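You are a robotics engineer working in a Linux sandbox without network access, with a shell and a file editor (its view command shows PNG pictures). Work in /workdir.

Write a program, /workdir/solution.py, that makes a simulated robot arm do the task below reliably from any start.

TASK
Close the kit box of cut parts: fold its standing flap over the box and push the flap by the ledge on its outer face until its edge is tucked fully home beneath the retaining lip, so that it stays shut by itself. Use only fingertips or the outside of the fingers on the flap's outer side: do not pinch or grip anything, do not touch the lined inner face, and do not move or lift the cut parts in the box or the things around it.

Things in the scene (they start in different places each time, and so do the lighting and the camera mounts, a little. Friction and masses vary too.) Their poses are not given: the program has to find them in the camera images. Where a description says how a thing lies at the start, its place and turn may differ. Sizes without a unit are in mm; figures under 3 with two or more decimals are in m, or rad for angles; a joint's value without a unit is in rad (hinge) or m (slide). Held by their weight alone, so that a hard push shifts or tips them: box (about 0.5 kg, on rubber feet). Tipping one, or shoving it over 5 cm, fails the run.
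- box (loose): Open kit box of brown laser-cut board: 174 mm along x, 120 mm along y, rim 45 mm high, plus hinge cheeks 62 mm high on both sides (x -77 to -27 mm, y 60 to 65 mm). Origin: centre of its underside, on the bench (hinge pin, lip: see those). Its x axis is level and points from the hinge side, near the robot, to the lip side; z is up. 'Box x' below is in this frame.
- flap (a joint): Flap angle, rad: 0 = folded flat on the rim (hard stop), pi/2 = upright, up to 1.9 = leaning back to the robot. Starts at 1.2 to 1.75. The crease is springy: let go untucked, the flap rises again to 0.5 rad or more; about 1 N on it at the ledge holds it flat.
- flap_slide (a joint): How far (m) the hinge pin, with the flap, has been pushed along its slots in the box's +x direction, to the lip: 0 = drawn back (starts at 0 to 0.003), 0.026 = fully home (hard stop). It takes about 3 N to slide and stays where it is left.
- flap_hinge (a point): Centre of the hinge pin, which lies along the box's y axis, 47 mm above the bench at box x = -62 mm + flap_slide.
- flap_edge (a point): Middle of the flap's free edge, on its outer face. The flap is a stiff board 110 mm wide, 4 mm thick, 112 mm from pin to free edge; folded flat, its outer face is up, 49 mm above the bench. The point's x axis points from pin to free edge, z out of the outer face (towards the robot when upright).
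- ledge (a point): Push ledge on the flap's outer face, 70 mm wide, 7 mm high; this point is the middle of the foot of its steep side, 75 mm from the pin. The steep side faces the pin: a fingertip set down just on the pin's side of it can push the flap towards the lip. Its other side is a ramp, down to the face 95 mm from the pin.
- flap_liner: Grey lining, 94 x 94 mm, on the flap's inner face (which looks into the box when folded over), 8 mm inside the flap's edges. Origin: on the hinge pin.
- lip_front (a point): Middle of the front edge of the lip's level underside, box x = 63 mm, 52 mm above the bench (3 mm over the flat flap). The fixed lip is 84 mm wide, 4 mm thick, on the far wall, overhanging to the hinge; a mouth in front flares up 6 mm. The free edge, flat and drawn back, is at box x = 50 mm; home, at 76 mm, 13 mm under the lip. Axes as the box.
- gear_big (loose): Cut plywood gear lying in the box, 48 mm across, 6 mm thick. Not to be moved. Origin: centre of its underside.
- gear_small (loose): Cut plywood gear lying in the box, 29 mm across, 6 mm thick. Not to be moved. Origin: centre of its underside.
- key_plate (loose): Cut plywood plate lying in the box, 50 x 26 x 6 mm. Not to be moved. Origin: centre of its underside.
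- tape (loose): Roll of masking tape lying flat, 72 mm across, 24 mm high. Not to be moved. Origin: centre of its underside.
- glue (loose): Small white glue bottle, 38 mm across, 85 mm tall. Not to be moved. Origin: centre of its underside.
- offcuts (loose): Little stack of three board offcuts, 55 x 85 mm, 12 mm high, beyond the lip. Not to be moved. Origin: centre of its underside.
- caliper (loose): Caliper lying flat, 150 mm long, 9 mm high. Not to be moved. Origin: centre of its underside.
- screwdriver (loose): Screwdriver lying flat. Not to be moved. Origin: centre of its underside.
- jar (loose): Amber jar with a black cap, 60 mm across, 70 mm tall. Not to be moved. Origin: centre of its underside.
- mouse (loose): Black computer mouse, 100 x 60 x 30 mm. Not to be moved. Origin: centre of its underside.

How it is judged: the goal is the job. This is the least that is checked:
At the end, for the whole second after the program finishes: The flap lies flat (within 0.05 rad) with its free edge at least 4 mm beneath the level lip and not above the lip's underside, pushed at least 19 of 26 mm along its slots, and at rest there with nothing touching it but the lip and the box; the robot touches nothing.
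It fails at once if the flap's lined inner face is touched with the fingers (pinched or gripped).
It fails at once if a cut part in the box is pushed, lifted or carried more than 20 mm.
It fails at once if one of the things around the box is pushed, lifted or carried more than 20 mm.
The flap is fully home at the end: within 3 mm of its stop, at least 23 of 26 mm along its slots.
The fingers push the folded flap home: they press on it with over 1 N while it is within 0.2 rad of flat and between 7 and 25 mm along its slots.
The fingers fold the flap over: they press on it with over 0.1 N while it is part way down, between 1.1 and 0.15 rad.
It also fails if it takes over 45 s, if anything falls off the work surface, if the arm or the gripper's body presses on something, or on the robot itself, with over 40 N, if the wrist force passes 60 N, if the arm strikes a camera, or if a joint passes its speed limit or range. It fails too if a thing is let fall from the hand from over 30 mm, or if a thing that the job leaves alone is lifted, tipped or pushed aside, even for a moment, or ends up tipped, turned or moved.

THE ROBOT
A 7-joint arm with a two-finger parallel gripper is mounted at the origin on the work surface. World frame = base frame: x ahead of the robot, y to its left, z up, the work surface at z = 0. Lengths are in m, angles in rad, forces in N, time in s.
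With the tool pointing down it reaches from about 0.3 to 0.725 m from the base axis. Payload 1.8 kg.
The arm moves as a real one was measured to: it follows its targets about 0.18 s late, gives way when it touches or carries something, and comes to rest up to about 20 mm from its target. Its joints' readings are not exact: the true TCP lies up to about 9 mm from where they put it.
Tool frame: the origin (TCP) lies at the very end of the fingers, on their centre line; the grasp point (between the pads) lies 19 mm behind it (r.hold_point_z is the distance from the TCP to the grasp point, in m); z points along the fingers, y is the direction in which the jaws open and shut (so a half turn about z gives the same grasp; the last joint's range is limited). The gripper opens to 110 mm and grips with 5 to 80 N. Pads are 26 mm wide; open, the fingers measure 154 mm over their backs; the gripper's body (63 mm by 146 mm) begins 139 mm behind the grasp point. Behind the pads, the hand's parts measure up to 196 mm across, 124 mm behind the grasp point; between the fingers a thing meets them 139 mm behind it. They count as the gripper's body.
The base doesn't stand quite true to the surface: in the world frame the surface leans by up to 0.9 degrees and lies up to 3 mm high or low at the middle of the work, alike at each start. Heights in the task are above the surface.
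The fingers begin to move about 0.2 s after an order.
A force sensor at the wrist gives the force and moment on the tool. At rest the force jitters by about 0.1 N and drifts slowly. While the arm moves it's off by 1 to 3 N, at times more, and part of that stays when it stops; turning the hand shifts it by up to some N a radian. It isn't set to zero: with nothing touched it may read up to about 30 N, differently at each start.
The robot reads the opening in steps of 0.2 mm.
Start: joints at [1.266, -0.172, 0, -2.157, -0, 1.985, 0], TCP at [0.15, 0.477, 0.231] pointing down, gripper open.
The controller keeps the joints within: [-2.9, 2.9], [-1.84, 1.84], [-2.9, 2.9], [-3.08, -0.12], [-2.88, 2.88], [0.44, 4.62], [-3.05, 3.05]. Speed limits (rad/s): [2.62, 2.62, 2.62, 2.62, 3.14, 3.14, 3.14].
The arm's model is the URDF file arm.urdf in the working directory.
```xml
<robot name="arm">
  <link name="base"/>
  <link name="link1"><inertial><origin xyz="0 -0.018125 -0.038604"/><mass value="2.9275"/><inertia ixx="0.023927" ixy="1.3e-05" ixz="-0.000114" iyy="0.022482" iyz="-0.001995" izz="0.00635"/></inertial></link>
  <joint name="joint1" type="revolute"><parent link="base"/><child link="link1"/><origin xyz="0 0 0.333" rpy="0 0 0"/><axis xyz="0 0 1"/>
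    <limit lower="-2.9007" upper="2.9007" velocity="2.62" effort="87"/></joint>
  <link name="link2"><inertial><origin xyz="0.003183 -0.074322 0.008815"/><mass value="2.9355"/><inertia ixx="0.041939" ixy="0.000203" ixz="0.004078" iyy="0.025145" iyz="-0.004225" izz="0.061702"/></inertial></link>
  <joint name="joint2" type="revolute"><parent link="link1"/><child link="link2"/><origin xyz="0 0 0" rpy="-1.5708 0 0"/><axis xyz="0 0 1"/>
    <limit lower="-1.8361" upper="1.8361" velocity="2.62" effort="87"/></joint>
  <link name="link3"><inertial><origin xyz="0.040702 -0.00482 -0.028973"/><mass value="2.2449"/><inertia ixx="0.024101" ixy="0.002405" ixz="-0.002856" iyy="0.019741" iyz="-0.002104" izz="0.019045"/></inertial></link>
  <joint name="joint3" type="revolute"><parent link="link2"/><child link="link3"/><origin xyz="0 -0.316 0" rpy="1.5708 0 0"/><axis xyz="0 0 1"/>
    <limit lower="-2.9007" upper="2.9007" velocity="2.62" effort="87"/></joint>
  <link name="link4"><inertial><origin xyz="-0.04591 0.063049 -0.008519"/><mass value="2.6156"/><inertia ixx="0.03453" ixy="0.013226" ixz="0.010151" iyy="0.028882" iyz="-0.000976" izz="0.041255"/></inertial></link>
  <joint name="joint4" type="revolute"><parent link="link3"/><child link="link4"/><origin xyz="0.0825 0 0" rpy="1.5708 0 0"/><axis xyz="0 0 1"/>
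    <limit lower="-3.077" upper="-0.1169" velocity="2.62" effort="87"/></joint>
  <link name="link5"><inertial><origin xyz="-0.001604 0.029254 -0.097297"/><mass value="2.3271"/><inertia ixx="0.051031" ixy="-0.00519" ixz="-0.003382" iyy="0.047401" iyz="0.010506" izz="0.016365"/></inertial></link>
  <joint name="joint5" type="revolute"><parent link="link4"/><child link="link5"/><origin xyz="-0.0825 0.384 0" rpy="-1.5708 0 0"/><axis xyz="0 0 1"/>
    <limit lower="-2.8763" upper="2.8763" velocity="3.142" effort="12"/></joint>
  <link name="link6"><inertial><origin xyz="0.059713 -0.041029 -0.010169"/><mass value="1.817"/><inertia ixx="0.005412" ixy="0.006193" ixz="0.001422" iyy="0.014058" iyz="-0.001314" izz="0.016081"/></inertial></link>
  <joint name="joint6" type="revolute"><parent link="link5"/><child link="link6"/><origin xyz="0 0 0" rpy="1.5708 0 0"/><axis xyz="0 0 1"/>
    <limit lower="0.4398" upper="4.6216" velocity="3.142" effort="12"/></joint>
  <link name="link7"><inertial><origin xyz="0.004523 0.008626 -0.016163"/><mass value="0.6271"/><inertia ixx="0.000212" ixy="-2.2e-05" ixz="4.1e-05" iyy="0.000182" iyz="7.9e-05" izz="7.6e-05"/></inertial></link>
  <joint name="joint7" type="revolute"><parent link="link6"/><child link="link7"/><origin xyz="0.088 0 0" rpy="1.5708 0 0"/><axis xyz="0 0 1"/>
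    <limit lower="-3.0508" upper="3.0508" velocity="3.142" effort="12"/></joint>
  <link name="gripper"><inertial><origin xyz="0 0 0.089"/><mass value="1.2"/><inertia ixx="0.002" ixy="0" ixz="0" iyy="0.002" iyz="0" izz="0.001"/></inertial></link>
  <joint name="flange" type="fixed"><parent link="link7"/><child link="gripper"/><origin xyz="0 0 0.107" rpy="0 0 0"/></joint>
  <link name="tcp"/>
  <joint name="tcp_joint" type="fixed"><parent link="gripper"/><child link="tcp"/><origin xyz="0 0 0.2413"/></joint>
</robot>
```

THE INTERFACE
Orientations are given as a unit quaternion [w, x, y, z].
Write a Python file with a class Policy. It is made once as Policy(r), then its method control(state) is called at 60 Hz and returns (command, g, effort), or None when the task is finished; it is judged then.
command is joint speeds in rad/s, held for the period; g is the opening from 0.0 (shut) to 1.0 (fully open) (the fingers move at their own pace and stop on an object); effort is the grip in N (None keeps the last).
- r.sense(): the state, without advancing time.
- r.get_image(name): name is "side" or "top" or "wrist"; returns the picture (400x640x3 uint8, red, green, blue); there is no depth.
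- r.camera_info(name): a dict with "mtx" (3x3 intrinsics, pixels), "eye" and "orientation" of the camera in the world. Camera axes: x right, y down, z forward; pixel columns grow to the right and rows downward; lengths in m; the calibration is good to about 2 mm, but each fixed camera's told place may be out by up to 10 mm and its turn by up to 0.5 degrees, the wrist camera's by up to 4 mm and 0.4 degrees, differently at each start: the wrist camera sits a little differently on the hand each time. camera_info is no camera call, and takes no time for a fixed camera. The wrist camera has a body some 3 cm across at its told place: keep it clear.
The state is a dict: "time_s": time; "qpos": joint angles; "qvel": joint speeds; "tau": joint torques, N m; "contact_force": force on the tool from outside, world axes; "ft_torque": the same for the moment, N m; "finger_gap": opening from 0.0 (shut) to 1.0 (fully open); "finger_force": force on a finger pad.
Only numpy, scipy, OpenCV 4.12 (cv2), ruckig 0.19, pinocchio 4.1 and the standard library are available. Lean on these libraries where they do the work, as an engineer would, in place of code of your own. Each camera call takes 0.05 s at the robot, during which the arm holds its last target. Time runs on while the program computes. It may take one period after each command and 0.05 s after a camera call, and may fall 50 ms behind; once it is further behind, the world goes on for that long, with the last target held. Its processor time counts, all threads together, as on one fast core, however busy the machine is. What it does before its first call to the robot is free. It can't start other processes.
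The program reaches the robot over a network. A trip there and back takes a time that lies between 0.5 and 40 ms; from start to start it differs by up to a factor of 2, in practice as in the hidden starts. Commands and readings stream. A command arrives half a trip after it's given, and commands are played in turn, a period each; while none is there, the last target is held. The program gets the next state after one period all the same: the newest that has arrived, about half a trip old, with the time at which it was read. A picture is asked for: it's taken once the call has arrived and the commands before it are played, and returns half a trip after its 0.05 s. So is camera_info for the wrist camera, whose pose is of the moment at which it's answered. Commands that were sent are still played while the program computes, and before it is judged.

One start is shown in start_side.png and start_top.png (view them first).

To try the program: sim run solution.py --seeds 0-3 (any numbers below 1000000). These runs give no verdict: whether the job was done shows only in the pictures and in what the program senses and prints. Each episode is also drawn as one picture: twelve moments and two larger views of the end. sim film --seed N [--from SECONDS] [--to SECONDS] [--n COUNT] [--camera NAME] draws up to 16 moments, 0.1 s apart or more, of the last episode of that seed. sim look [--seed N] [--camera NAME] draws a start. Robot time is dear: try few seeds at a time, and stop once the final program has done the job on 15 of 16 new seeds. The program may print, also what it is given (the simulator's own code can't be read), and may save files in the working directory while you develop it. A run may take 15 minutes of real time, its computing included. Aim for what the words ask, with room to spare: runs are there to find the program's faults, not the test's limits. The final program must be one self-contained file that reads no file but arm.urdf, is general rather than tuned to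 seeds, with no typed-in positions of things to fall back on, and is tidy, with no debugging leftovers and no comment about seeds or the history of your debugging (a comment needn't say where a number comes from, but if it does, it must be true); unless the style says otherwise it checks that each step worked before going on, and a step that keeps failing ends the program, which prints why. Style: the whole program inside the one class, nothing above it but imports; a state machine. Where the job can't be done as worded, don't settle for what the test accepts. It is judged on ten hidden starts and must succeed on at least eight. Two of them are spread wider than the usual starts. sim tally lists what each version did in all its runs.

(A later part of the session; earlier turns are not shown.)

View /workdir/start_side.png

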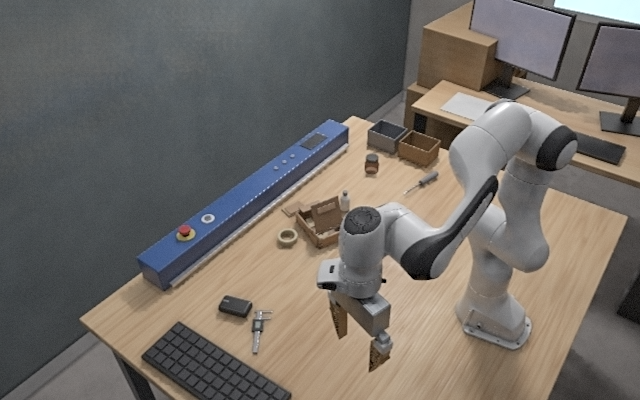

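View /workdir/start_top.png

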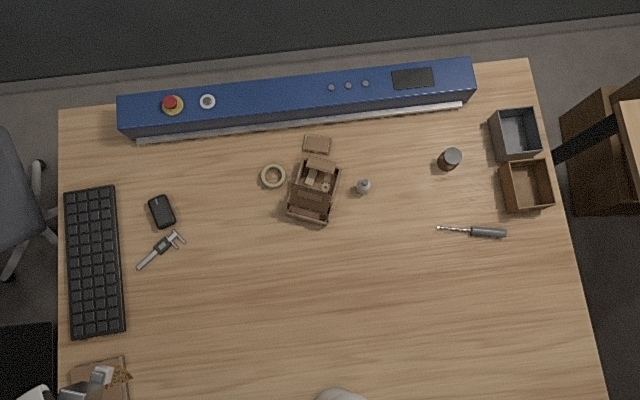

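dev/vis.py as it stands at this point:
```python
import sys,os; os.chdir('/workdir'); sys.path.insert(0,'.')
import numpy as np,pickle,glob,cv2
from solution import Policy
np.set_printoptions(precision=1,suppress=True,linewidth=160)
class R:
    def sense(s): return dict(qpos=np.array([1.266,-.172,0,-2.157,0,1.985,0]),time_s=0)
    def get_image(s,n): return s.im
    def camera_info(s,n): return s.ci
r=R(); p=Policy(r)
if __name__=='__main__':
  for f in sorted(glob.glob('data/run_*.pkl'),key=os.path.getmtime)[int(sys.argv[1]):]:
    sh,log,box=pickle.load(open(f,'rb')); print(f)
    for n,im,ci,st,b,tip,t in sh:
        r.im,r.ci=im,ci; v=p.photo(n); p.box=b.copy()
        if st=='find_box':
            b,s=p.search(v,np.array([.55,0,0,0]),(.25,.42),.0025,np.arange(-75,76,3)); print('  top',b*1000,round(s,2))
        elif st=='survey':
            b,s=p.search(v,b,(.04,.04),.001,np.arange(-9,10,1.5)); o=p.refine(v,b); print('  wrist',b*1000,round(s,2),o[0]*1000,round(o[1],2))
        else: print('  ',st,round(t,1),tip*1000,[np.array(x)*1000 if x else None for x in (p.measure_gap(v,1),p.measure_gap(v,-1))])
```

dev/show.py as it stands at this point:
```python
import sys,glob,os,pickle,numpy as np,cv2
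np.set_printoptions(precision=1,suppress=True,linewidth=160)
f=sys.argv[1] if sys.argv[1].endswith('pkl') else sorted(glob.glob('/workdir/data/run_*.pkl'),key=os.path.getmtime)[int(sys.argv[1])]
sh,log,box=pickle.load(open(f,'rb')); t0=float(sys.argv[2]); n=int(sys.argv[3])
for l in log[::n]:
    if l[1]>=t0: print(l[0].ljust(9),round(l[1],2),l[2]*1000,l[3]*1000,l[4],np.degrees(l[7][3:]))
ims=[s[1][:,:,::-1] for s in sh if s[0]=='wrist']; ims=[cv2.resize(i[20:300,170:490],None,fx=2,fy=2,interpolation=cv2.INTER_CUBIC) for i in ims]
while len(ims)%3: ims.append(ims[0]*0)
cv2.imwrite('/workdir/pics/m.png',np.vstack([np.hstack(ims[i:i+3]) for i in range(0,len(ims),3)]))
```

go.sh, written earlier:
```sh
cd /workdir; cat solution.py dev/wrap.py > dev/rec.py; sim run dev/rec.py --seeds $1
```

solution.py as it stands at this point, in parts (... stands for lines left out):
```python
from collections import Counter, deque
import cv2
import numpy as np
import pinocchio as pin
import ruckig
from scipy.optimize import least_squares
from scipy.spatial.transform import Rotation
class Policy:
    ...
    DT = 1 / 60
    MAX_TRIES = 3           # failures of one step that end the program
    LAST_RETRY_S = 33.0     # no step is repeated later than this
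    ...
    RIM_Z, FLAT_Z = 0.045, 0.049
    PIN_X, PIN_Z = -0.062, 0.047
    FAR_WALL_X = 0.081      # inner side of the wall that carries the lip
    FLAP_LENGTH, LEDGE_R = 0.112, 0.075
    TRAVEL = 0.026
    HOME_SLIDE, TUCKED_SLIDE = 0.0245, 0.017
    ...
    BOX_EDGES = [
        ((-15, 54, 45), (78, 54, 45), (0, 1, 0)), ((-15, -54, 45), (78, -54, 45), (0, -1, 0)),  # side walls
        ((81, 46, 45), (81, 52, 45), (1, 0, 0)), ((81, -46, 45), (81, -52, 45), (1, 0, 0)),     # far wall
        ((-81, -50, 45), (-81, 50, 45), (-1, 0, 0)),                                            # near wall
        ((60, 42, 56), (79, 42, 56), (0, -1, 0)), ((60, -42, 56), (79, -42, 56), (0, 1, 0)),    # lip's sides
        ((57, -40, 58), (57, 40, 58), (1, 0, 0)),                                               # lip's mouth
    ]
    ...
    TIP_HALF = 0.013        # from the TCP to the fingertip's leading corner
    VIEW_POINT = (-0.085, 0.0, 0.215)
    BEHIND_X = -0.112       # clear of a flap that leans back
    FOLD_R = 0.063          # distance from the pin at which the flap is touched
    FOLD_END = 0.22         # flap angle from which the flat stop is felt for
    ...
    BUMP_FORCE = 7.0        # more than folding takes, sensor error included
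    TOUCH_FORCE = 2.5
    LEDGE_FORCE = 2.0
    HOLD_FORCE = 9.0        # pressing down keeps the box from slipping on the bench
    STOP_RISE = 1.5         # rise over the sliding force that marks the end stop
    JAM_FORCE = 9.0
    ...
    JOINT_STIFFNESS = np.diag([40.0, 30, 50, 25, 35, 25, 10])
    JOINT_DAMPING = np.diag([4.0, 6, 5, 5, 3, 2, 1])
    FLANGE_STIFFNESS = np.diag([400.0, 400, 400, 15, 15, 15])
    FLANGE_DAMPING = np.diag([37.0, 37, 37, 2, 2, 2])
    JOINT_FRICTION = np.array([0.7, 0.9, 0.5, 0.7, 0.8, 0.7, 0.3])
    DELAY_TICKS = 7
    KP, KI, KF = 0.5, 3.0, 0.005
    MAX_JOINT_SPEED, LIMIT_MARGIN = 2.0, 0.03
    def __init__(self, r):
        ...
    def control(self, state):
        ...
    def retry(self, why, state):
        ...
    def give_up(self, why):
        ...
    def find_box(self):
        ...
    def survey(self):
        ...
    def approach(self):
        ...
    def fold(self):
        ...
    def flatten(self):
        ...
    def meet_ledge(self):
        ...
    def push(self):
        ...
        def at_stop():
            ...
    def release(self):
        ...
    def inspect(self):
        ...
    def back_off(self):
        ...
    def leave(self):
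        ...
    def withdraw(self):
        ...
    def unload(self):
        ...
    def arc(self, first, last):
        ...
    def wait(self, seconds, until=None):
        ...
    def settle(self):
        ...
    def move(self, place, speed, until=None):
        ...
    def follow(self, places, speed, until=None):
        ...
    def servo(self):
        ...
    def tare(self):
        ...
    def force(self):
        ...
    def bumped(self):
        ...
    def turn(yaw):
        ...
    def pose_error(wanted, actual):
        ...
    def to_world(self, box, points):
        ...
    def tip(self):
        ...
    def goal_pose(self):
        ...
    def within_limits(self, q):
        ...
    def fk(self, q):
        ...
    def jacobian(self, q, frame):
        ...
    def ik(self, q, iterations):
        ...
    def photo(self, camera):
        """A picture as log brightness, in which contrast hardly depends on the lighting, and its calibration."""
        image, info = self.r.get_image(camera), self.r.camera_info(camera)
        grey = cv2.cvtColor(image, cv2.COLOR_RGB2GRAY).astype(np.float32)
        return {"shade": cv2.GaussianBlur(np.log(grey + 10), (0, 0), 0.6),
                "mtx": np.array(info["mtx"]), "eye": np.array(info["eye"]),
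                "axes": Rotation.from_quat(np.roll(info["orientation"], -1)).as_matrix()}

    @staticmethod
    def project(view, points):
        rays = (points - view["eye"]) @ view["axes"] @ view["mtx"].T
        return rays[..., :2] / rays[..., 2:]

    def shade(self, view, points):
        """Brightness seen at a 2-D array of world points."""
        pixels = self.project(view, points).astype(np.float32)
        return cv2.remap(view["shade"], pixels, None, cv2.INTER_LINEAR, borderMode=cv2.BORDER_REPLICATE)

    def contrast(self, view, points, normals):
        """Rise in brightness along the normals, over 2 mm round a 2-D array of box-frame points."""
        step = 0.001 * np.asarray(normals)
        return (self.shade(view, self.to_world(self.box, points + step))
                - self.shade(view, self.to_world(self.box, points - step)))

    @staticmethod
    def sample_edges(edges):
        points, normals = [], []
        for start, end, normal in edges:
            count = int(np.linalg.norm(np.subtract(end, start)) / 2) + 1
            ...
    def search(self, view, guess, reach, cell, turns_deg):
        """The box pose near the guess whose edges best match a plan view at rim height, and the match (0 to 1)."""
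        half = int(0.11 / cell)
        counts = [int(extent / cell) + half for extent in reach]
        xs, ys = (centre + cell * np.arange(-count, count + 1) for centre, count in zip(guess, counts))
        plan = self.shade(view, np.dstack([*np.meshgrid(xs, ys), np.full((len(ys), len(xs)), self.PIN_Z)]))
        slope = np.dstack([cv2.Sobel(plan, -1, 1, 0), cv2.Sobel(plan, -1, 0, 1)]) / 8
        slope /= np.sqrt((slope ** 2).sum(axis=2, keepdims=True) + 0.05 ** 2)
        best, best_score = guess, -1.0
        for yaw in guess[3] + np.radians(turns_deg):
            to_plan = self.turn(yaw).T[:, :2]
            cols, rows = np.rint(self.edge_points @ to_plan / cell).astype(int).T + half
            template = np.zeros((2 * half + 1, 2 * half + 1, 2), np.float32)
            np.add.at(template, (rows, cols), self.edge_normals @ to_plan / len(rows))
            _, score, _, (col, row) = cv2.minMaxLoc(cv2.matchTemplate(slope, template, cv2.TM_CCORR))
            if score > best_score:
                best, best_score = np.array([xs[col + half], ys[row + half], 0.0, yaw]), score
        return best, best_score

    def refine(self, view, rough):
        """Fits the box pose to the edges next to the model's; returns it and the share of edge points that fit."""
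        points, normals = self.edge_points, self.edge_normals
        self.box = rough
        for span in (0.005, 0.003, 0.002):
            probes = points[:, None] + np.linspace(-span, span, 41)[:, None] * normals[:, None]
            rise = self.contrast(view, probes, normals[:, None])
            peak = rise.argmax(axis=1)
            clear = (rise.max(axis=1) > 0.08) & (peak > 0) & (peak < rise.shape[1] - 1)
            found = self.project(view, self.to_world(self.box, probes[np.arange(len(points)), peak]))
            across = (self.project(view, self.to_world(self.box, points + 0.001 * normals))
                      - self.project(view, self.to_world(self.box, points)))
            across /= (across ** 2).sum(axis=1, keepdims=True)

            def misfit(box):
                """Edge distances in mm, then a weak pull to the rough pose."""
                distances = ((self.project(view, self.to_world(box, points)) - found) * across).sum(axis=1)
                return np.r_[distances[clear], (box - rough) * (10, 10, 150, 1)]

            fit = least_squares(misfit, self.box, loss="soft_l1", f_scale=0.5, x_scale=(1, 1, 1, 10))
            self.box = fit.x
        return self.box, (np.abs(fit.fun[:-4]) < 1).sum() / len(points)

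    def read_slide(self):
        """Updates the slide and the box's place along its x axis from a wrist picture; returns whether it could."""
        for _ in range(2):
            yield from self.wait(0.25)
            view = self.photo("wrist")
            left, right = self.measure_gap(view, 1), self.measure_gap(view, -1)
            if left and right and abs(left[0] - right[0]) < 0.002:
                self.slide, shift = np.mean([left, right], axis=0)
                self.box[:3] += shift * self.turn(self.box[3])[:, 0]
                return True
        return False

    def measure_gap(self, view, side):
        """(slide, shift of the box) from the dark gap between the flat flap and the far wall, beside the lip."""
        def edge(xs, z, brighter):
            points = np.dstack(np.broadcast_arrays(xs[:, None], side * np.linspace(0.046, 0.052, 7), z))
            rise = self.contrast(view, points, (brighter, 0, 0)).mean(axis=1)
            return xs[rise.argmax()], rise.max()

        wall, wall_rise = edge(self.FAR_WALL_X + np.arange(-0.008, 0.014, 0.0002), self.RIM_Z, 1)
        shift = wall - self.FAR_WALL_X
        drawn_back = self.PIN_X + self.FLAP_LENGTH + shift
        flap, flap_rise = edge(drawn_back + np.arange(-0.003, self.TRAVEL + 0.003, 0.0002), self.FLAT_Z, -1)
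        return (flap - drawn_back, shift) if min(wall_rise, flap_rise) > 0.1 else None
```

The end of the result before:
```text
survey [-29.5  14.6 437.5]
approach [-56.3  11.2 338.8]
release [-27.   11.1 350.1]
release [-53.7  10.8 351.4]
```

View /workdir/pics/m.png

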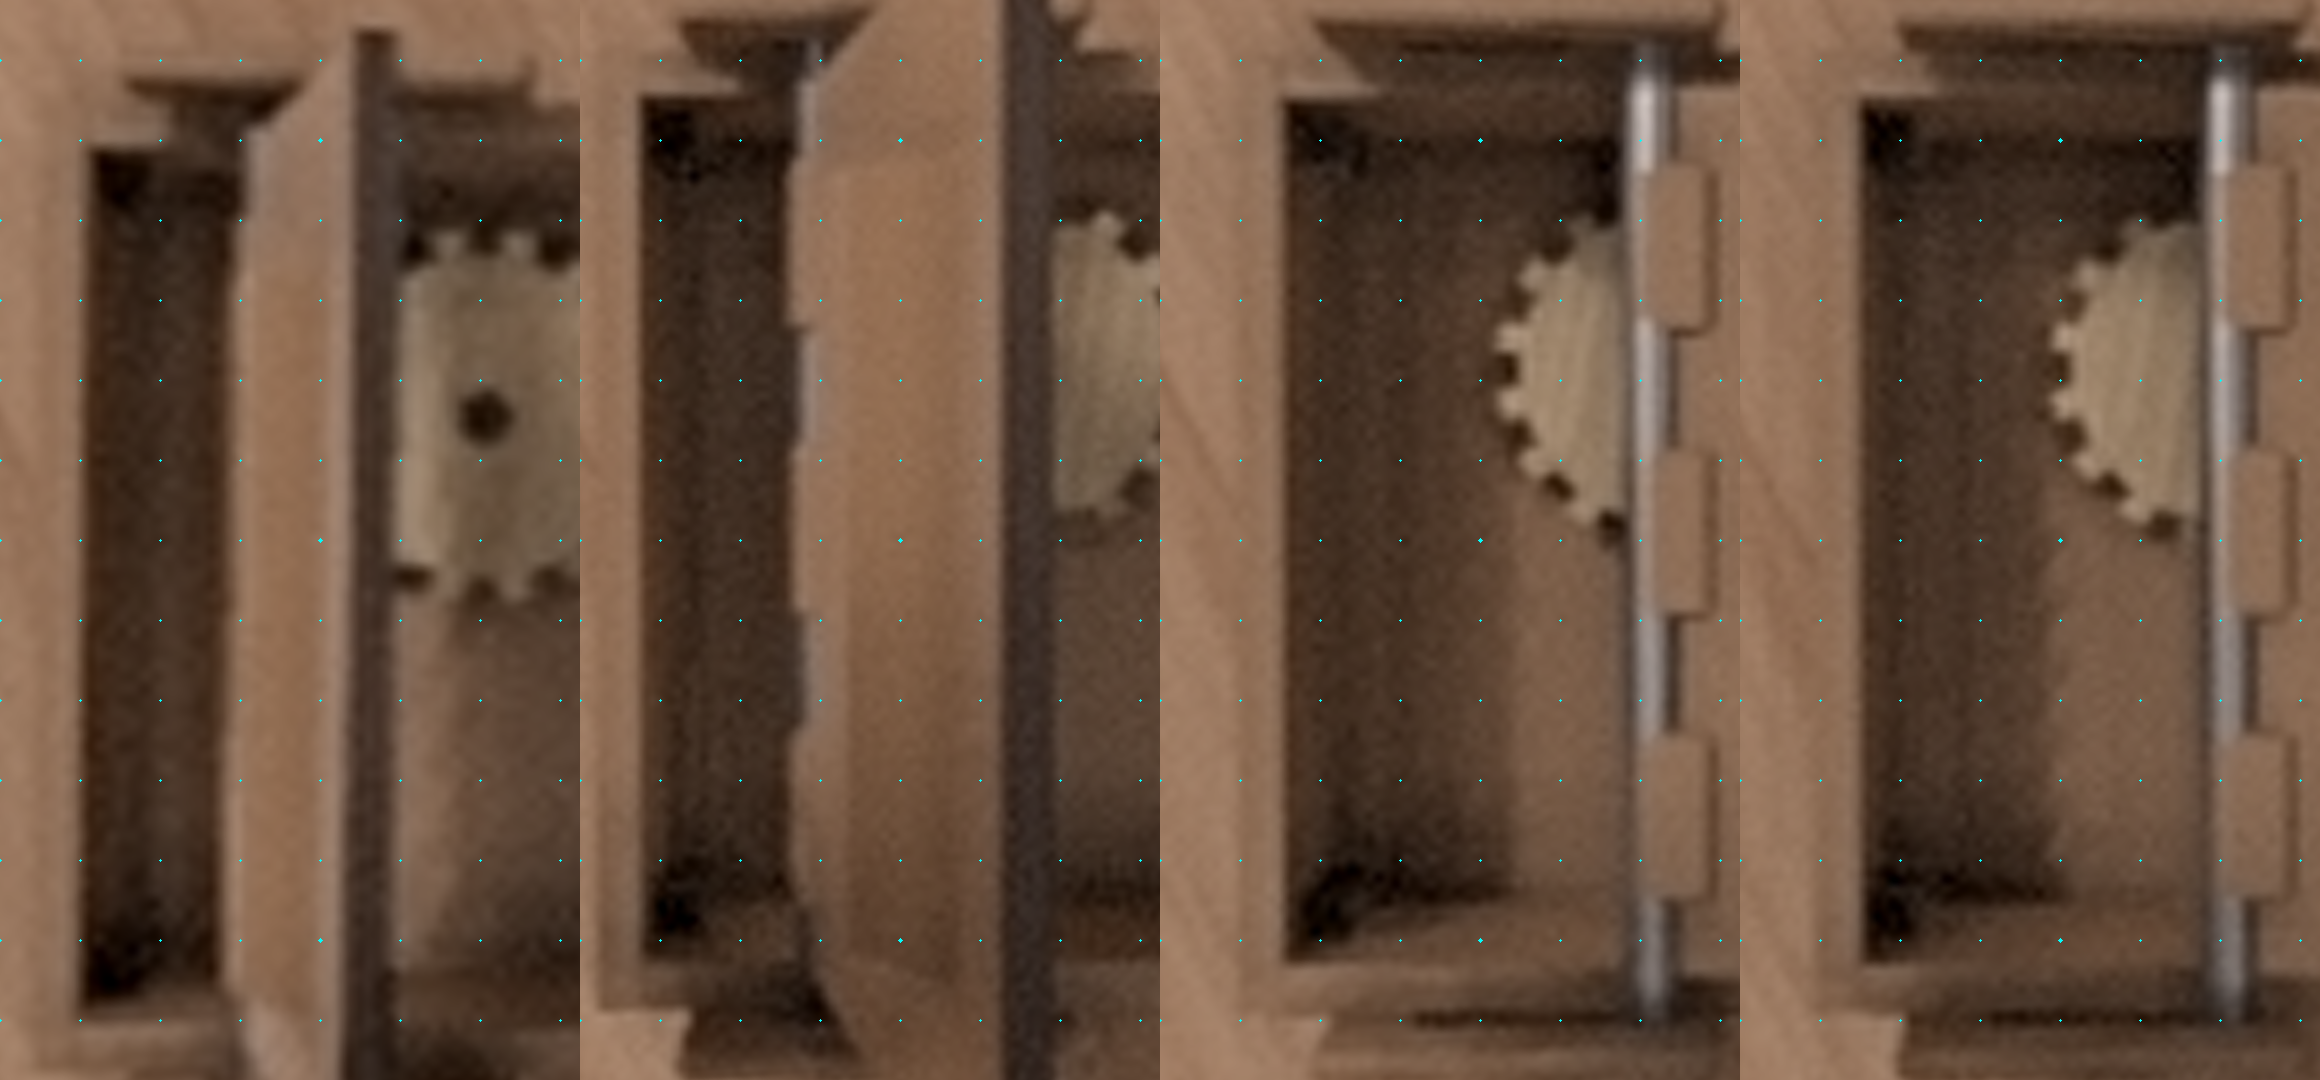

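```bash
cd /workdir; python3 - <<'E'
s=open('solution.py').read()
def rep(a,b):
    global s
    assert s.count(a)==1,a
    s=s.replace(a,b)
rep('''        """A picture as log brightness, in which contrast hardly depends on the lighting, and its calibration."""
''','''        """A grey picture with its calibration."""
''')
rep('''        grey = cv2.cvtColor(image, cv2.COLOR_RGB2GRAY).astype(np.float32)
        return {"shade": cv2.GaussianBlur(np.log(grey + 10), (0, 0), 0.6),
''','''        return {"grey": cv2.cvtColor(image, cv2.COLOR_RGB2GRAY).astype(np.float32),
''')
rep('''    def shade(self, view, points):
        """Brightness seen at a 2-D array of world points."""''','''    def brightness(self, view, points):
        """Grey levels seen at a 2-D array of world points."""''')
rep('view["shade"]','view["grey"]')
rep('''    def contrast(self, view, points, normals):
        """Rise in brightness along the normals, over 2 mm round a 2-D array of box-frame points."""
        step = 0.001 * np.asarray(normals)
        return (self.shade(view, self.to_world(self.box, points + step))
                - self.shade(view, self.to_world(self.box, points - step)))
''','''    def flanks(self, view, box, points, normals):
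        """Grey levels 1 mm ahead of and behind a 2-D array of box-frame points, along their normals."""
        step = 0.001 * np.asarray(normals)
        return [self.brightness(view, self.to_world(box, points + offset)) for offset in (step, -step)]
''')
rep('''        plan = self.shade(view, np.dstack([*np.meshgrid(xs, ys), np.full((len(ys), len(xs)), self.PIN_Z)]))
''','''        plan = self.brightness(view, np.dstack([*np.meshgrid(xs, ys), np.full((len(ys), len(xs)), self.PIN_Z)]))
        plan = cv2.GaussianBlur(np.log(plan + 10), (0, 0), 0.7)     # log: contrast then hardly depends on the light
''')
a=s.index("        self.box = rough\n"); b=s.index("    def read_slide")
s=s[:a]+'''        box = rough
        for span in (0.005, 0.003, 0.002):
            probes = points[:, None] + np.linspace(-span, span, 41)[:, None] * normals[:, None]
            light, dark = self.flanks(view, box, probes, normals[:, None])
            rise = light - dark
            peak = rise.argmax(axis=1)
            clear = (rise.max(axis=1) > 0.1 * light.mean(axis=1)) & (peak > 0) & (peak < rise.shape[1] - 1)
            found = self.project(view, self.to_world(box, probes[np.arange(len(points)), peak]))
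            across = (self.project(view, self.to_world(box, points + 0.001 * normals))
                      - self.project(view, self.to_world(box, points)))
            across /= (across ** 2).sum(axis=1, keepdims=True)

            def misfit(pose):
                """Edge distances in mm, then a weak pull to the rough pose."""
                distances = ((self.project(view, self.to_world(pose, points)) - found) * across).sum(axis=1)
                return np.r_[distances[clear], (pose - rough) * (10, 10, 150, 1)]

            fit = least_squares(misfit, box, loss="soft_l1", f_scale=0.5, x_scale=(1, 1, 1, 10))
            box = fit.x
        return box, (np.abs(fit.fun[:-4]) < 1).sum() / len(points)

'''+s[b:]
a=s.index("        def edge(xs, z, brighter):")
s=s[:a]+'''        def edge(xs, z, brighter):
            """The strongest step along x, placed in linear light, where blur does not shift it; None if faint."""
            points = np.dstack(np.broadcast_arrays(xs[:, None], side * np.linspace(0.046, 0.052, 7), z))
            light, dark = np.mean(self.flanks(view, self.box, points, (brighter, 0, 0)), axis=2)
            peak = (light - dark).argmax()
            if dark[peak] > 0.85 * light[peak]:
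                return None
            near = np.abs(xs - xs[peak]) < 0.0015
            return xs[near][(light ** 2.2 - dark ** 2.2)[near].argmax()]

        wall = edge(self.FAR_WALL_X + np.arange(-0.008, 0.014, 0.0002), self.RIM_Z, 1)
        if wall is None:
            return None
        shift = wall - self.FAR_WALL_X
        drawn_back = self.PIN_X + self.FLAP_LENGTH + shift
        flap = edge(drawn_back + np.arange(-0.003, self.TRAVEL + 0.003, 0.0002), self.FLAT_Z, -1)
        return None if flap is None else (flap - drawn_back, shift)
'''
open('solution.py','w').write(s)
E
python3 dev/vis.py 0; bash dev/go.sh 1-3;  python3 dev/vis.py -3; python3 dev/show.py -3 9 6
```

View /workdir/pics/m.png

```text
data/run_2248810.pkl
  top [ 512.5  -75.     0.  -471.2] 0.85
  wrist [ 511.5  -81.     0.  -497.4] 0.72 [ 511.5  -81.5    5.9 -483.9] 0.96
   approach 5.6 [-113.     0.4  117. ] [None, None]
   fold 9.2 [ 3.5  0.3 61.3] [array([-1.4, -1.8]), array([-2., -1.])]
   flatten 11.6 [ 2.7  0.  47.1] [array([ 4.2, -2.6]), array([ 3.4, -1.6])]
   push 16.7 [46.8  0.  46.7] [array([27. ,  4.8]), array([26.4,  5.4])]
   release 20.3 [-87.4  -0.4 128.5] [array([26.4,  8.2]), array([27. ,  7.4])]
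   release 21.5 [-112.2   -0.3  130.1] [None, None]
seed 1: ran (23.76 s, 0.47 s of it while the program computed)
  peaks (forces smoothed over 0.04 s; joint_speed as a share of its limit): {'wrist_N': 12.19, 'joint_speed': 0.36}
  printed:
    Box closed: the flap rests 26.1 mm along its slots
    data/run_2251389.pkl
seed 2: ran (41.54 s, 0.49 s of it while the program computed)
  peaks (forces smoothed over 0.04 s; joint_speed as a share of its limit): {'wrist_N': 6.59, 'joint_speed': 0.33}
  printed:
    flatten: the folded flap's edge is not to be seen; trying again
    flatten: the folded flap's edge is not to be seen; trying again
    Giving up in flatten: the folded flap's edge is not to be seen
    data/run_2251544.pkl
seed 3: ran (23.69 s, 0.47 s of it while the program computed)
  peaks (forces smoothed over 0.04 s; joint_speed as a share of its limit): {'wrist_N': 11.78, 'joint_speed': 0.49}
  printed:
    Box closed: the flap rests 26.0 mm along its slots
    data/run_2251381.pkl
seed 1 drawn, picture: /workdir/pics/film_5_1.png
seed 2 drawn, picture: /workdir/pics/film_5_2.png
seed 3 drawn, picture: /workdir/pics/film_5_3.png
3 run
data/run_2251381.pkl
  top [ 547.5 -165.     0.   104.7] 0.71
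  wrist [ 549.5 -166.     0.    78.5] 0.75 [ 547.3 -166.5    5.3   85.4] 0.77
   flatten 12.9 [ 0.4 -0.4 49.3] [array([ 3., -0.]), array([ 2.4, -0. ])]
   meet_ledge 15.8 [17.9 -0.2 48.1] [array([ 5. , -0.2]), array([ 5.2, -0.6])]
   push 19.6 [39.4  0.  48.5] [array([26.6, -0. ]), array([26.8, -0.4])]
   inspect 22.3 [22.5  0.2 90.5] [array([25.6,  0.2]), array([26.4, -0.4])]
data/run_2251389.pkl
  top [617.5 210.    0.  418.9] 0.84
  wrist [629.5 191.    0.  445.1] 0.59 [630.6 192.7   8.2 446. ] 0.86
   flatten 12.5 [ 0.7 -0.2 49.3] [array([ 2.4, -1.2]), array([ 1.8, -0. ])]
   meet_ledge 15.3 [18.9 -0.2 48.1] [array([ 4.6, -0.6]), array([4. , 0.4])]
   push 19.2 [40.8 -0.1 48.6] [array([26.8, -0.6]), array([18.2,  7.8])]
   push 19.5 [40.9 -0.1 48.4] [array([26.8, -0.6]), array([26.4,  0.2])]
   inspect 22.3 [23.7  0.3 89.9] [array([26.4, -0.2]), array([25.8,  0.4])]
data/run_2251544.pkl
  top [ 560.    42.5    0.  -418.9] 0.73
  wrist [ 566.    29.5    0.  -418.9] 0.73 [ 565.1   30.5   -5.5 -419.5] 0.68
   flatten 11.8 [ 0.3 -0.1 49.7] [array([26.6, 13.8]), None]
   flatten 12.1 [ 0.3 -0.1 49.7] [array([-3. , -6.8]), None]
   flatten 24.0 [ 0.7  0.2 49.3] [array([-3. , -6.8]), None]
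   flatten 24.3 [ 0.7  0.2 49.3] [array([-3. , -6.8]), None]
   flatten 36.3 [ 0.9 -0.1 49.3] [array([-3. , -7.2]), None]
   flatten 36.6 [ 0.9 -0.1 49.3] [array([-3. , -7.2]), None]
fold      9.06 [-17.8  -0.1  92.3] [-13.9   0.   87.7] [ 0.5 -0.4  0. ] [ 0.  0. -0.]
fold      9.16 [-14.2  -0.   88.7] [-10.8   0.   83.7] [ 0.2 -0.1  0.2] [ 0.  0. -0.]
fold      9.26 [-11.   -0.1  84.8] [-8.  -0.  79.6] [-0.2 -0.4  0.6] [ 0.   0.1 -0. ]
fold      9.36 [-8.1 -0.1 80.5] [-5.6 -0.  75.2] [-0.7 -0.6  0.6] [ 0.   0.1 -0. ]
fold      9.46 [-5.6 -0.1 76.1] [-3.6  0.  70.6] [-0.7 -0.4  0.6] [ 0.   0.1 -0. ]
fold      9.56 [-3.5 -0.1 71.5] [-2.1 -0.  66.7] [-0.  -0.8  1. ] [ 0.   0.1 -0. ]
fold      9.66 [-1.8 -0.1 67.1] [-1.3 -0.  64. ] [-0.  -0.6  1. ] [ 0.   0.1 -0. ]
fold      9.76 [-0.9 -0.2 63.4] [-1.   0.  62.8] [ 0.1 -0.5  0.7] [ 0.  0. -0.]
flatten   9.86 [-0.8 -0.2 61.4] [-1.   0.  62.7] [ 0.2 -0.4  0.4] [ 0. -0. -0.]
flatten   9.96 [-0.8 -0.2 61.3] [-1.   0.  62.7] [ 0.1 -0.5  0.3] [ 0. -0. -0.]
flatten   10.06 [-0.8 -0.2 61.3] [-1.   0.  62.7] [-0.  -0.4  0.4] [ 0. -0. -0.]
flatten   10.16 [-0.8 -0.2 61.3] [-1.   0.  62.7] [-0.  -0.3  0.4] [ 0. -0. -0.]
flatten   10.26 [-0.7 -0.2 61.4] [-1.   0.  62.7] [-0.  -0.4  0.4] [ 0. -0. -0.]
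flatten   10.36 [-0.7 -0.2 61.5] [-1.   0.  62.7] [0. 0. 0.] [ 0.  0. -0.]
flatten   10.46 [-0.7 -0.3 61.6] [-0.9  0.  62.5] [-0.2  0.1 -0.3] [ 0.  0. -0.]
flatten   10.56 [-0.6 -0.3 61.6] [-0.9  0.  61.9] [-0.2  0.2 -0.2] [ 0.  0. -0.]
flatten   10.66 [-0.7 -0.3 61.6] [-0.8  0.  61. ] [-0.2  0.2 -0.3] [ 0.  0. -0.]
flatten   10.76 [-0.7 -0.3 61.6] [-0.8  0.  59.8] [-0.1  0.2 -0.3] [ 0.  0. -0.]
flatten   10.86 [-0.7 -0.3 61.6] [-0.7  0.  58.6] [-0.1  0.2 -0.3] [ 0.  0. -0.]
flatten   10.96 [-0.9 -0.2 61.4] [-0.6  0.  57.4] [-0.   0.2 -0.1] [ 0. -0. -0.]
flatten   11.06 [-0.7 -0.3 60.8] [-0.5  0.  56.2] [0.1 0.2 0.3] [ 0.   0.1 -0. ]
flatten   11.16 [-0.6 -0.3 59.6] [-0.4  0.  55. ] [0.1 0.4 0.3] [ 0.   0.1 -0. ]
flatten   11.26 [-0.5 -0.4 57.5] [-0.4  0.  53.8] [0.2 0.4 0.4] [ 0.   0.1 -0. ]
flatten   11.36 [-0.4 -0.4 55.2] [-0.3  0.  52.6] [0.1 0.3 0.1] [ 0.   0.1 -0. ]
flatten   11.46 [-0.3 -0.4 53.1] [-0.2 -0.  51.4] [0.3 0.3 0.3] [ 0.  0. -0.]
flatten   11.56 [-0.2 -0.5 51.6] [-0.1  0.  50.2] [0.1 0.4 0.1] [ 0.  0. -0.]
flatten   11.66 [-0.1 -0.5 50.6] [-0.1  0.  49. ] [0.3 0.4 0.2] [ 0.  0. -0.]
flatten   11.76 [-0.  -0.5 49.8] [ 0.   0.  47.8] [0.4 0.5 0.3] [ 0.  0. -0.]
flatten   11.86 [ 0.  -0.6 48.8] [ 0.1  0.  46.6] [0.2 0.5 0.1] [ 0.  0. -0.]
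flatten   11.96 [ 0.2 -0.5 47.6] [ 0.2  0.  45.4] [0.6 0.6 0.3] [ 0.   0.  -0.1]
flatten   12.06 [ 0.3 -0.5 46.2] [ 0.3  0.  44.2] [0.5 0.6 0.5] [ 0.   0.  -0.1]
flatten   12.16 [ 0.3 -0.5 49. ] [ 0.3  0.  46.5] [-0.3  0.5  3.3] [ 0.   0.  -0.1]
flatten   12.26 [ 0.3 -0.5 49. ] [ 0.4  0.  46.9] [-0.6  0.5  4.1] [ 0.   0.  -0.1]
flatten   12.36 [ 0.4 -0.5 49.1] [ 0.6  0.  47.9] [-0.6  0.5  4. ] [ 0.   0.  -0.1]
flatten   12.46 [ 0.3 -0.4 49.2] [ 0.8  0.  49.1] [-0.6  0.2  3.3] [ 0.   0.  -0.1]
flatten   12.56 [ 0.3 -0.4 49.2] [ 1.   0.  49.8] [-0.5 -0.1  2.5] [0. 0. 0.]
flatten   12.66 [ 0.3 -0.4 49.3] [ 1.  0. 50.] [-0.3 -0.2  1.9] [0. 0. 0.]
flatten   12.76 [ 0.3 -0.4 49.3] [ 1.  0. 50.] [-0.3 -0.2  1.7] [0. 0. 0.]
flatten   12.86 [ 0.3 -0.4 49.3] [ 1.  0. 50.] [-0.3 -0.2  1.7] [0. 0. 0.]
meet_ledge 13.03 [ 0.3 -0.4 49.3] [ 1. -0. 50.] [-0.3 -0.2  1.6] [0. 0. 0.]
meet_ledge 13.12 [ 0.4 -0.4 49.3] [ 1.3 -0.  50. ] [-0.3 -0.2  1.6] [0. 0. 0.]
meet_ledge 13.22 [ 0.6 -0.2 49.5] [ 1.9  0.  50. ] [-0.6 -0.3  1.3] [0. 0. 0.]
meet_ledge 13.32 [ 1.   0.2 49.5] [ 2.8  0.  50. ] [-1.  -0.7  0.9] [0.  0.  0.1]
meet_ledge 13.43 [ 1.7  0.9 49.5] [ 3.8  0.  50. ] [-0.7 -0.7  1. ] [-0.  -0.1  0.2]
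meet_ledge 13.53 [ 2.9  1.5 49.4] [ 4.8  0.  50. ] [-0.5 -0.4  0.7] [-0.  -0.2  0.2]
meet_ledge 13.62 [ 4.1  1.8 49.4] [ 5.8  0.  50. ] [-0.8 -0.2  0.3] [-0.1 -0.2  0.2]
meet_ledge 13.72 [ 5.   1.7 49.4] [ 6.8 -0.  50. ] [-0.8  0.1  0.7] [-0.1 -0.2  0.1]
meet_ledge 13.82 [ 6.   1.4 49.5] [ 7.8  0.  50. ] [-1.   0.1  1.1] [-0.  -0.2  0.1]
meet_ledge 13.93 [ 7.2  1.1 49.5] [ 8.8  0.  50. ] [-0.9  0.1  0.7] [-0.  -0.1  0.1]
meet_ledge 14.03 [ 8.4  0.8 49.5] [ 9.8  0.  50. ] [-1.   0.5  0.7] [-0.  -0.1  0.1]
meet_ledge 14.12 [ 9.5  0.5 49.5] [10.8  0.  50. ] [-1.3  0.7  0.7] [-0.  -0.   0.1]
meet_ledge 14.22 [10.6  0.3 49.5] [11.8  0.  50. ] [-0.9  0.5  0.5] [-0. -0.  0.]
meet_ledge 14.32 [11.7  0.2 49.5] [12.8  0.  50. ] [-0.6  0.4  0.2] [-0. -0.  0.]
meet_ledge 14.43 [12.8  0.1 49.6] [13.8  0.  50. ] [-0.4  0.2  0.2] [-0. -0. -0.]
meet_ledge 14.53 [13.8  0.  49.6] [14.8  0.  50. ] [-0.4  0.3  0.1] [ 0.  0. -0.]
meet_ledge 14.62 [14.8 -0.  49.6] [15.8  0.  50. ] [-0.7  0.2 -0. ] [ 0.   0.  -0.1]
meet_ledge 14.72 [15.5  0.  49.5] [16.8  0.  50. ] [-1.   0.1 -0.1] [-0.  -0.  -0.1]
meet_ledge 14.82 [15.5  0.  49.6] [17.8  0.  50. ] [-1.6  0.1  0.3] [-0.  -0.1 -0. ]
meet_ledge 14.93 [15.6 -0.  49.5] [18.8  0.  50. ] [-1.9 -0.2  0.2] [-0.1 -0.2 -0. ]
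meet_ledge 15.03 [15.7  0.  49.5] [19.3  0.  50. ] [-2.5 -0.1  0.3] [-0.1 -0.3  0. ]
meet_ledge 15.12 [15.8 -0.  49.5] [19.3  0.  50. ] [-2.7 -0.3  0.4] [-0.1 -0.3  0. ]
meet_ledge 15.22 [15.8  0.  49.4] [19.3  0.  50. ] [-2.1 -0.1  0.8] [-0.1 -0.4  0. ]
meet_ledge 15.32 [15.8  0.  48.9] [19.3  0.  50. ] [-2.1 -0.2  2.1] [-0.1 -0.4  0. ]
meet_ledge 15.43 [15.9 -0.  48.5] [19.3  0.  50. ] [-2.4  0.2  4.5] [-0.1 -0.3  0. ]
meet_ledge 15.53 [16.5 -0.2 48.2] [19.3  0.  50. ] [-2.5  0.8  6.8] [-0.  -0.1  0. ]
meet_ledge 15.62 [17.4 -0.2 48.2] [19.3  0.  50. ] [-2.3  1.3  8.4] [ 0.  0. -0.]
meet_ledge 15.72 [17.9 -0.2 48.1] [19.3  0.  50. ] [-2.   1.4  9.3] [ 0.   0.1 -0. ]
push      15.89 [18.3 -0.2 48.1] [19.7  0.  50. ] [-2.   1.4  9.6] [ 0.   0.1 -0. ]
push      15.99 [18.3 -0.2 48.1] [20.1  0.  50. ] [-2.   1.4  9.6] [ 0.   0.1 -0. ]
push      16.09 [18.4 -0.  48.1] [20.7  0.  50. ] [-2.2  1.   9.4] [ 0.   0.1 -0. ]
push      16.19 [18.6  0.  48.2] [21.5 -0.  49.9] [-2.3  0.5  9.2] [ 0.   0.1 -0.1]
push      16.29 [19.8  0.  48.2] [22.4 -0.  49.9] [-2.3  0.3  9.5] [ 0.1  0.2 -0. ]
push      16.39 [21.8 -0.  48.2] [23.3  0.  49.9] [-2.6  0.2  9.4] [0.1 0.3 0. ]
push      16.49 [24.  -0.  48.2] [24.2  0.  49.9] [-3.   0.3  9.4] [0.1 0.3 0. ]
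push      16.59 [25.9 -0.1 48.2] [25.1  0.  49.8] [-2.7  0.6  9.4] [ 0.1  0.4 -0. ]
push      16.69 [27.1 -0.1 48.2] [26.  -0.  49.8] [-2.7  0.9  9.6] [ 0.1  0.4 -0. ]
push      16.79 [27.5 -0.1 48.2] [26.9 -0.  49.8] [-2.6  0.6  9.3] [ 0.1  0.4 -0. ]
push      16.89 [27.6 -0.1 48.2] [27.8  0.  49.7] [-2.7  0.9  8.8] [ 0.1  0.2 -0. ]
push      16.99 [28.  -0.1 48.2] [28.7  0.  49.7] [-2.8  1.1  9. ] [ 0.   0.1 -0. ]
push      17.09 [28.8 -0.1 48.2] [29.6  0.  49.7] [-2.6  1.   9.2] [ 0.   0.1 -0. ]
push      17.19 [29.7 -0.1 48.2] [30.5  0.  49.7] [-2.3  1.1  9.1] [ 0.   0.1 -0. ]
push      17.29 [30.7 -0.2 48.2] [31.4 -0.  49.6] [-2.2  0.8  8.9] [0.  0.1 0. ]
push      17.39 [31.5 -0.1 48.1] [32.3  0.  49.6] [-2.3  0.6  9. ] [0.  0.1 0. ]
push      17.49 [32.4 -0.1 48.1] [33.2  0.  49.6] [-2.6  0.8  9. ] [ 0.  0. -0.]
push      17.59 [33.2 -0.1 48.1] [34.1  0.  49.5] [-2.6  0.9  8.9] [0. 0. 0.]
push      17.69 [34.1 -0.1 48.1] [35.   0.  49.5] [-2.4  0.7  9.2] [0. 0. 0.]
push      17.79 [35.  -0.1 48.1] [35.9  0.  49.5] [-2.1  0.7  9.3] [0. 0. 0.]
push      17.89 [35.8 -0.1 48.1] [36.8  0.  49.5] [-2.4  1.   9.1] [0. 0. 0.]
push      17.99 [36.7 -0.2 48.1] [37.7  0.  49.4] [-2.4  0.8  9. ] [-0.  0.  0.]
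push      18.09 [37.6 -0.1 48.1] [38.6  0.  49.4] [-2.4  0.5  9.1] [-0.  0.  0.]
push      18.19 [38.5 -0.1 48.1] [39.5  0.  49.4] [-2.4  0.1  9. ] [-0.  0.  0.]
push      18.29 [39.4 -0.1 48.1] [40.4  0.  49.3] [-1.9  0.2  9.1] [-0.  0.  0.]
push      18.39 [39.7 -0.1 48.1] [41.3  0.  49.3] [-2.5  0.2  9.5] [-0.  -0.1  0. ]
push      18.49 [39.7 -0.1 48.1] [42.2  0.  49.3] [-3.  -0.2  9.4] [-0.1 -0.2  0. ]
push      18.59 [39.8 -0.1 48.1] [43.1  0.  49.3] [-3.3 -0.2  9.4] [-0.1 -0.2  0. ]
push      18.69 [39.8 -0.1 48.1] [44.   0.  49.2] [-3.9 -0.1  9.4] [-0.1 -0.3  0. ]
push      18.79 [39.9 -0.1 48. ] [44.   0.  49.2] [-4.6 -0.1  9.4] [-0.1 -0.4  0.1]
push      18.89 [39.9 -0.1 48. ] [43.3  0.  49.2] [-5.2 -0.2  9.7] [-0.1 -0.4  0.1]
push      18.99 [39.8 -0.1 48. ] [42.   0.  49.1] [-4.4 -0.3 10.1] [-0.1 -0.3  0.1]
push      19.09 [39.7 -0.1 48.1] [40.7 -0.  49. ] [-3.6 -0.3  9.7] [-0.   0.   0.1]
push      19.19 [39.6 -0.  48.3] [40. -0. 49.] [-2.1 -0.1  8.6] [0.1 0.5 0.1]
push      19.29 [39.4  0.  48.5] [39.9 -0.  49. ] [-1.  -0.2  7.8] [0.2 0.7 0.1]
push      19.39 [39.4  0.  48.5] [39.9 -0.  49. ] [-0.1 -0.3  7.4] [0.2 0.7 0.1]
push      19.49 [39.4  0.  48.5] [39.9 -0.  49. ] [ 0.1 -0.3  7.4] [0.2 0.7 0.1]
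release   19.66 [39.7  0.  48.5] [40.1 -0.  49. ] [ 0.  -0.3  7.4] [0.2 0.7 0.1]
release   19.76 [39.7  0.  48.5] [40.1 -0.  49. ] [-0.3 -0.1  7.8] [0.2 0.7 0.1]
release   19.86 [39.6  0.  48.9] [40.1 -0.  49. ] [ 0.2 -0.4  6.4] [0.2 0.6 0.1]
release   19.96 [39.6  0.  49.2] [40.1 -0.  49. ] [ 0.7 -0.3  4. ] [0.1 0.5 0.1]
release   20.06 [39.5  0.1 49.3] [40.1 -0.  49. ] [ 0.8 -0.3  2.6] [0.1 0.2 0.1]
release   20.16 [39.4  0.1 49.4] [40.1 -0.  49. ] [ 0.8 -0.4  1.2] [0.  0.1 0.1]
release   20.26 [39.1  0.2 49.5] [40.  -0.  49.2] [ 0.7 -0.3  0.8] [-0.  -0.   0.1]
release   20.36 [38.4  0.5 49.4] [39.8 -0.  50.1] [ 0.5 -0.1  0.6] [-0.1 -0.2  0.1]
release   20.46 [36.6  1.2 49.3] [39.3 -0.  52. ] [ 0.5 -0.3  0.6] [-0.2 -0.6  0.1]
release   20.56 [36.   1.4 49.4] [38.6 -0.  54.6] [ 0.7 -0.2  0.4] [-0.2 -0.7  0.1]
release   20.66 [35.8  1.5 50.1] [37.8  0.  57.5] [ 0.6 -0.  -0.5] [-0.2 -0.7  0. ]
release   20.76 [35.8  1.5 52.3] [37.1 -0.  60.4] [-0.2 -0.3 -0.9] [-0.2 -0.7 -0. ]
release   20.86 [35.9  1.4 56.3] [36.3 -0.  63.3] [-0.1 -0.3 -1.1] [-0.2 -0.6 -0. ]
release   20.96 [36.1  1.2 61.3] [35.8  0.  65.4] [ 0.6  0.2 -0.3] [-0.1 -0.4 -0. ]
release   21.06 [36.3  0.7 65.9] [35.5 -0.  66.6] [ 0.1  0.5 -0.6] [-0.1 -0.2 -0. ]
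release   21.16 [36.5  0.4 68.8] [35.4 -0.  67. ] [-0.1  0.3 -0.4] [-0.  -0.1  0. ]
release   21.26 [36.6  0.3 69.3] [35.3 -0.  67.2] [ 0.2  0.2 -0.3] [-0.  -0.1  0. ]
release   21.36 [36.2  0.5 69. ] [34.6 -0.  68.6] [ 0.   0.2 -0.6] [-0.  -0.1  0. ]
release   21.46 [35.1  0.7 68.1] [33.2 -0.  71.7] [ 0.1  0.4 -0.3] [-0.1 -0.2  0. ]
release   21.56 [33.6  0.1 67.8] [31.1 -0.  76.4] [ 0.2  0.6 -0.6] [-0.1 -0.3 -0.1]
release   21.66 [32.1 -1.1 70.5] [28.7 -0.  81.6] [-0.   0.3 -1.1] [-0.1 -0.2 -0.1]
release   21.76 [29.8 -1.8 77. ] [26.9  0.  85.7] [ 0.5  0.1 -0.6] [-0.  -0.1 -0.1]
release   21.86 [27.4 -1.6 85.4] [25.8 -0.  88.1] [ 0.5 -0.1 -0.5] [ 0.  -0.  -0.1]
release   21.96 [25.7 -1.  92.4] [25.4 -0.  89. ] [ 0.2  0.3 -0.1] [ 0.1  0.1 -0.1]
inspect   22.06 [24.6 -0.6 95. ] [25.4 -0.  89. ] [-0.1  0.5 -0.1] [ 0.1  0.2 -0.1]
inspect   22.16 [23.7 -0.3 93.7] [25.4 -0.  89. ] [ 0.2 -0.  -0.6] [ 0.   0.1 -0.1]
inspect   22.26 [22.7  0.1 91. ] [25.4 -0.  89. ] [ 0.1  0.  -0.5] [-0.  -0.2 -0.1]
```

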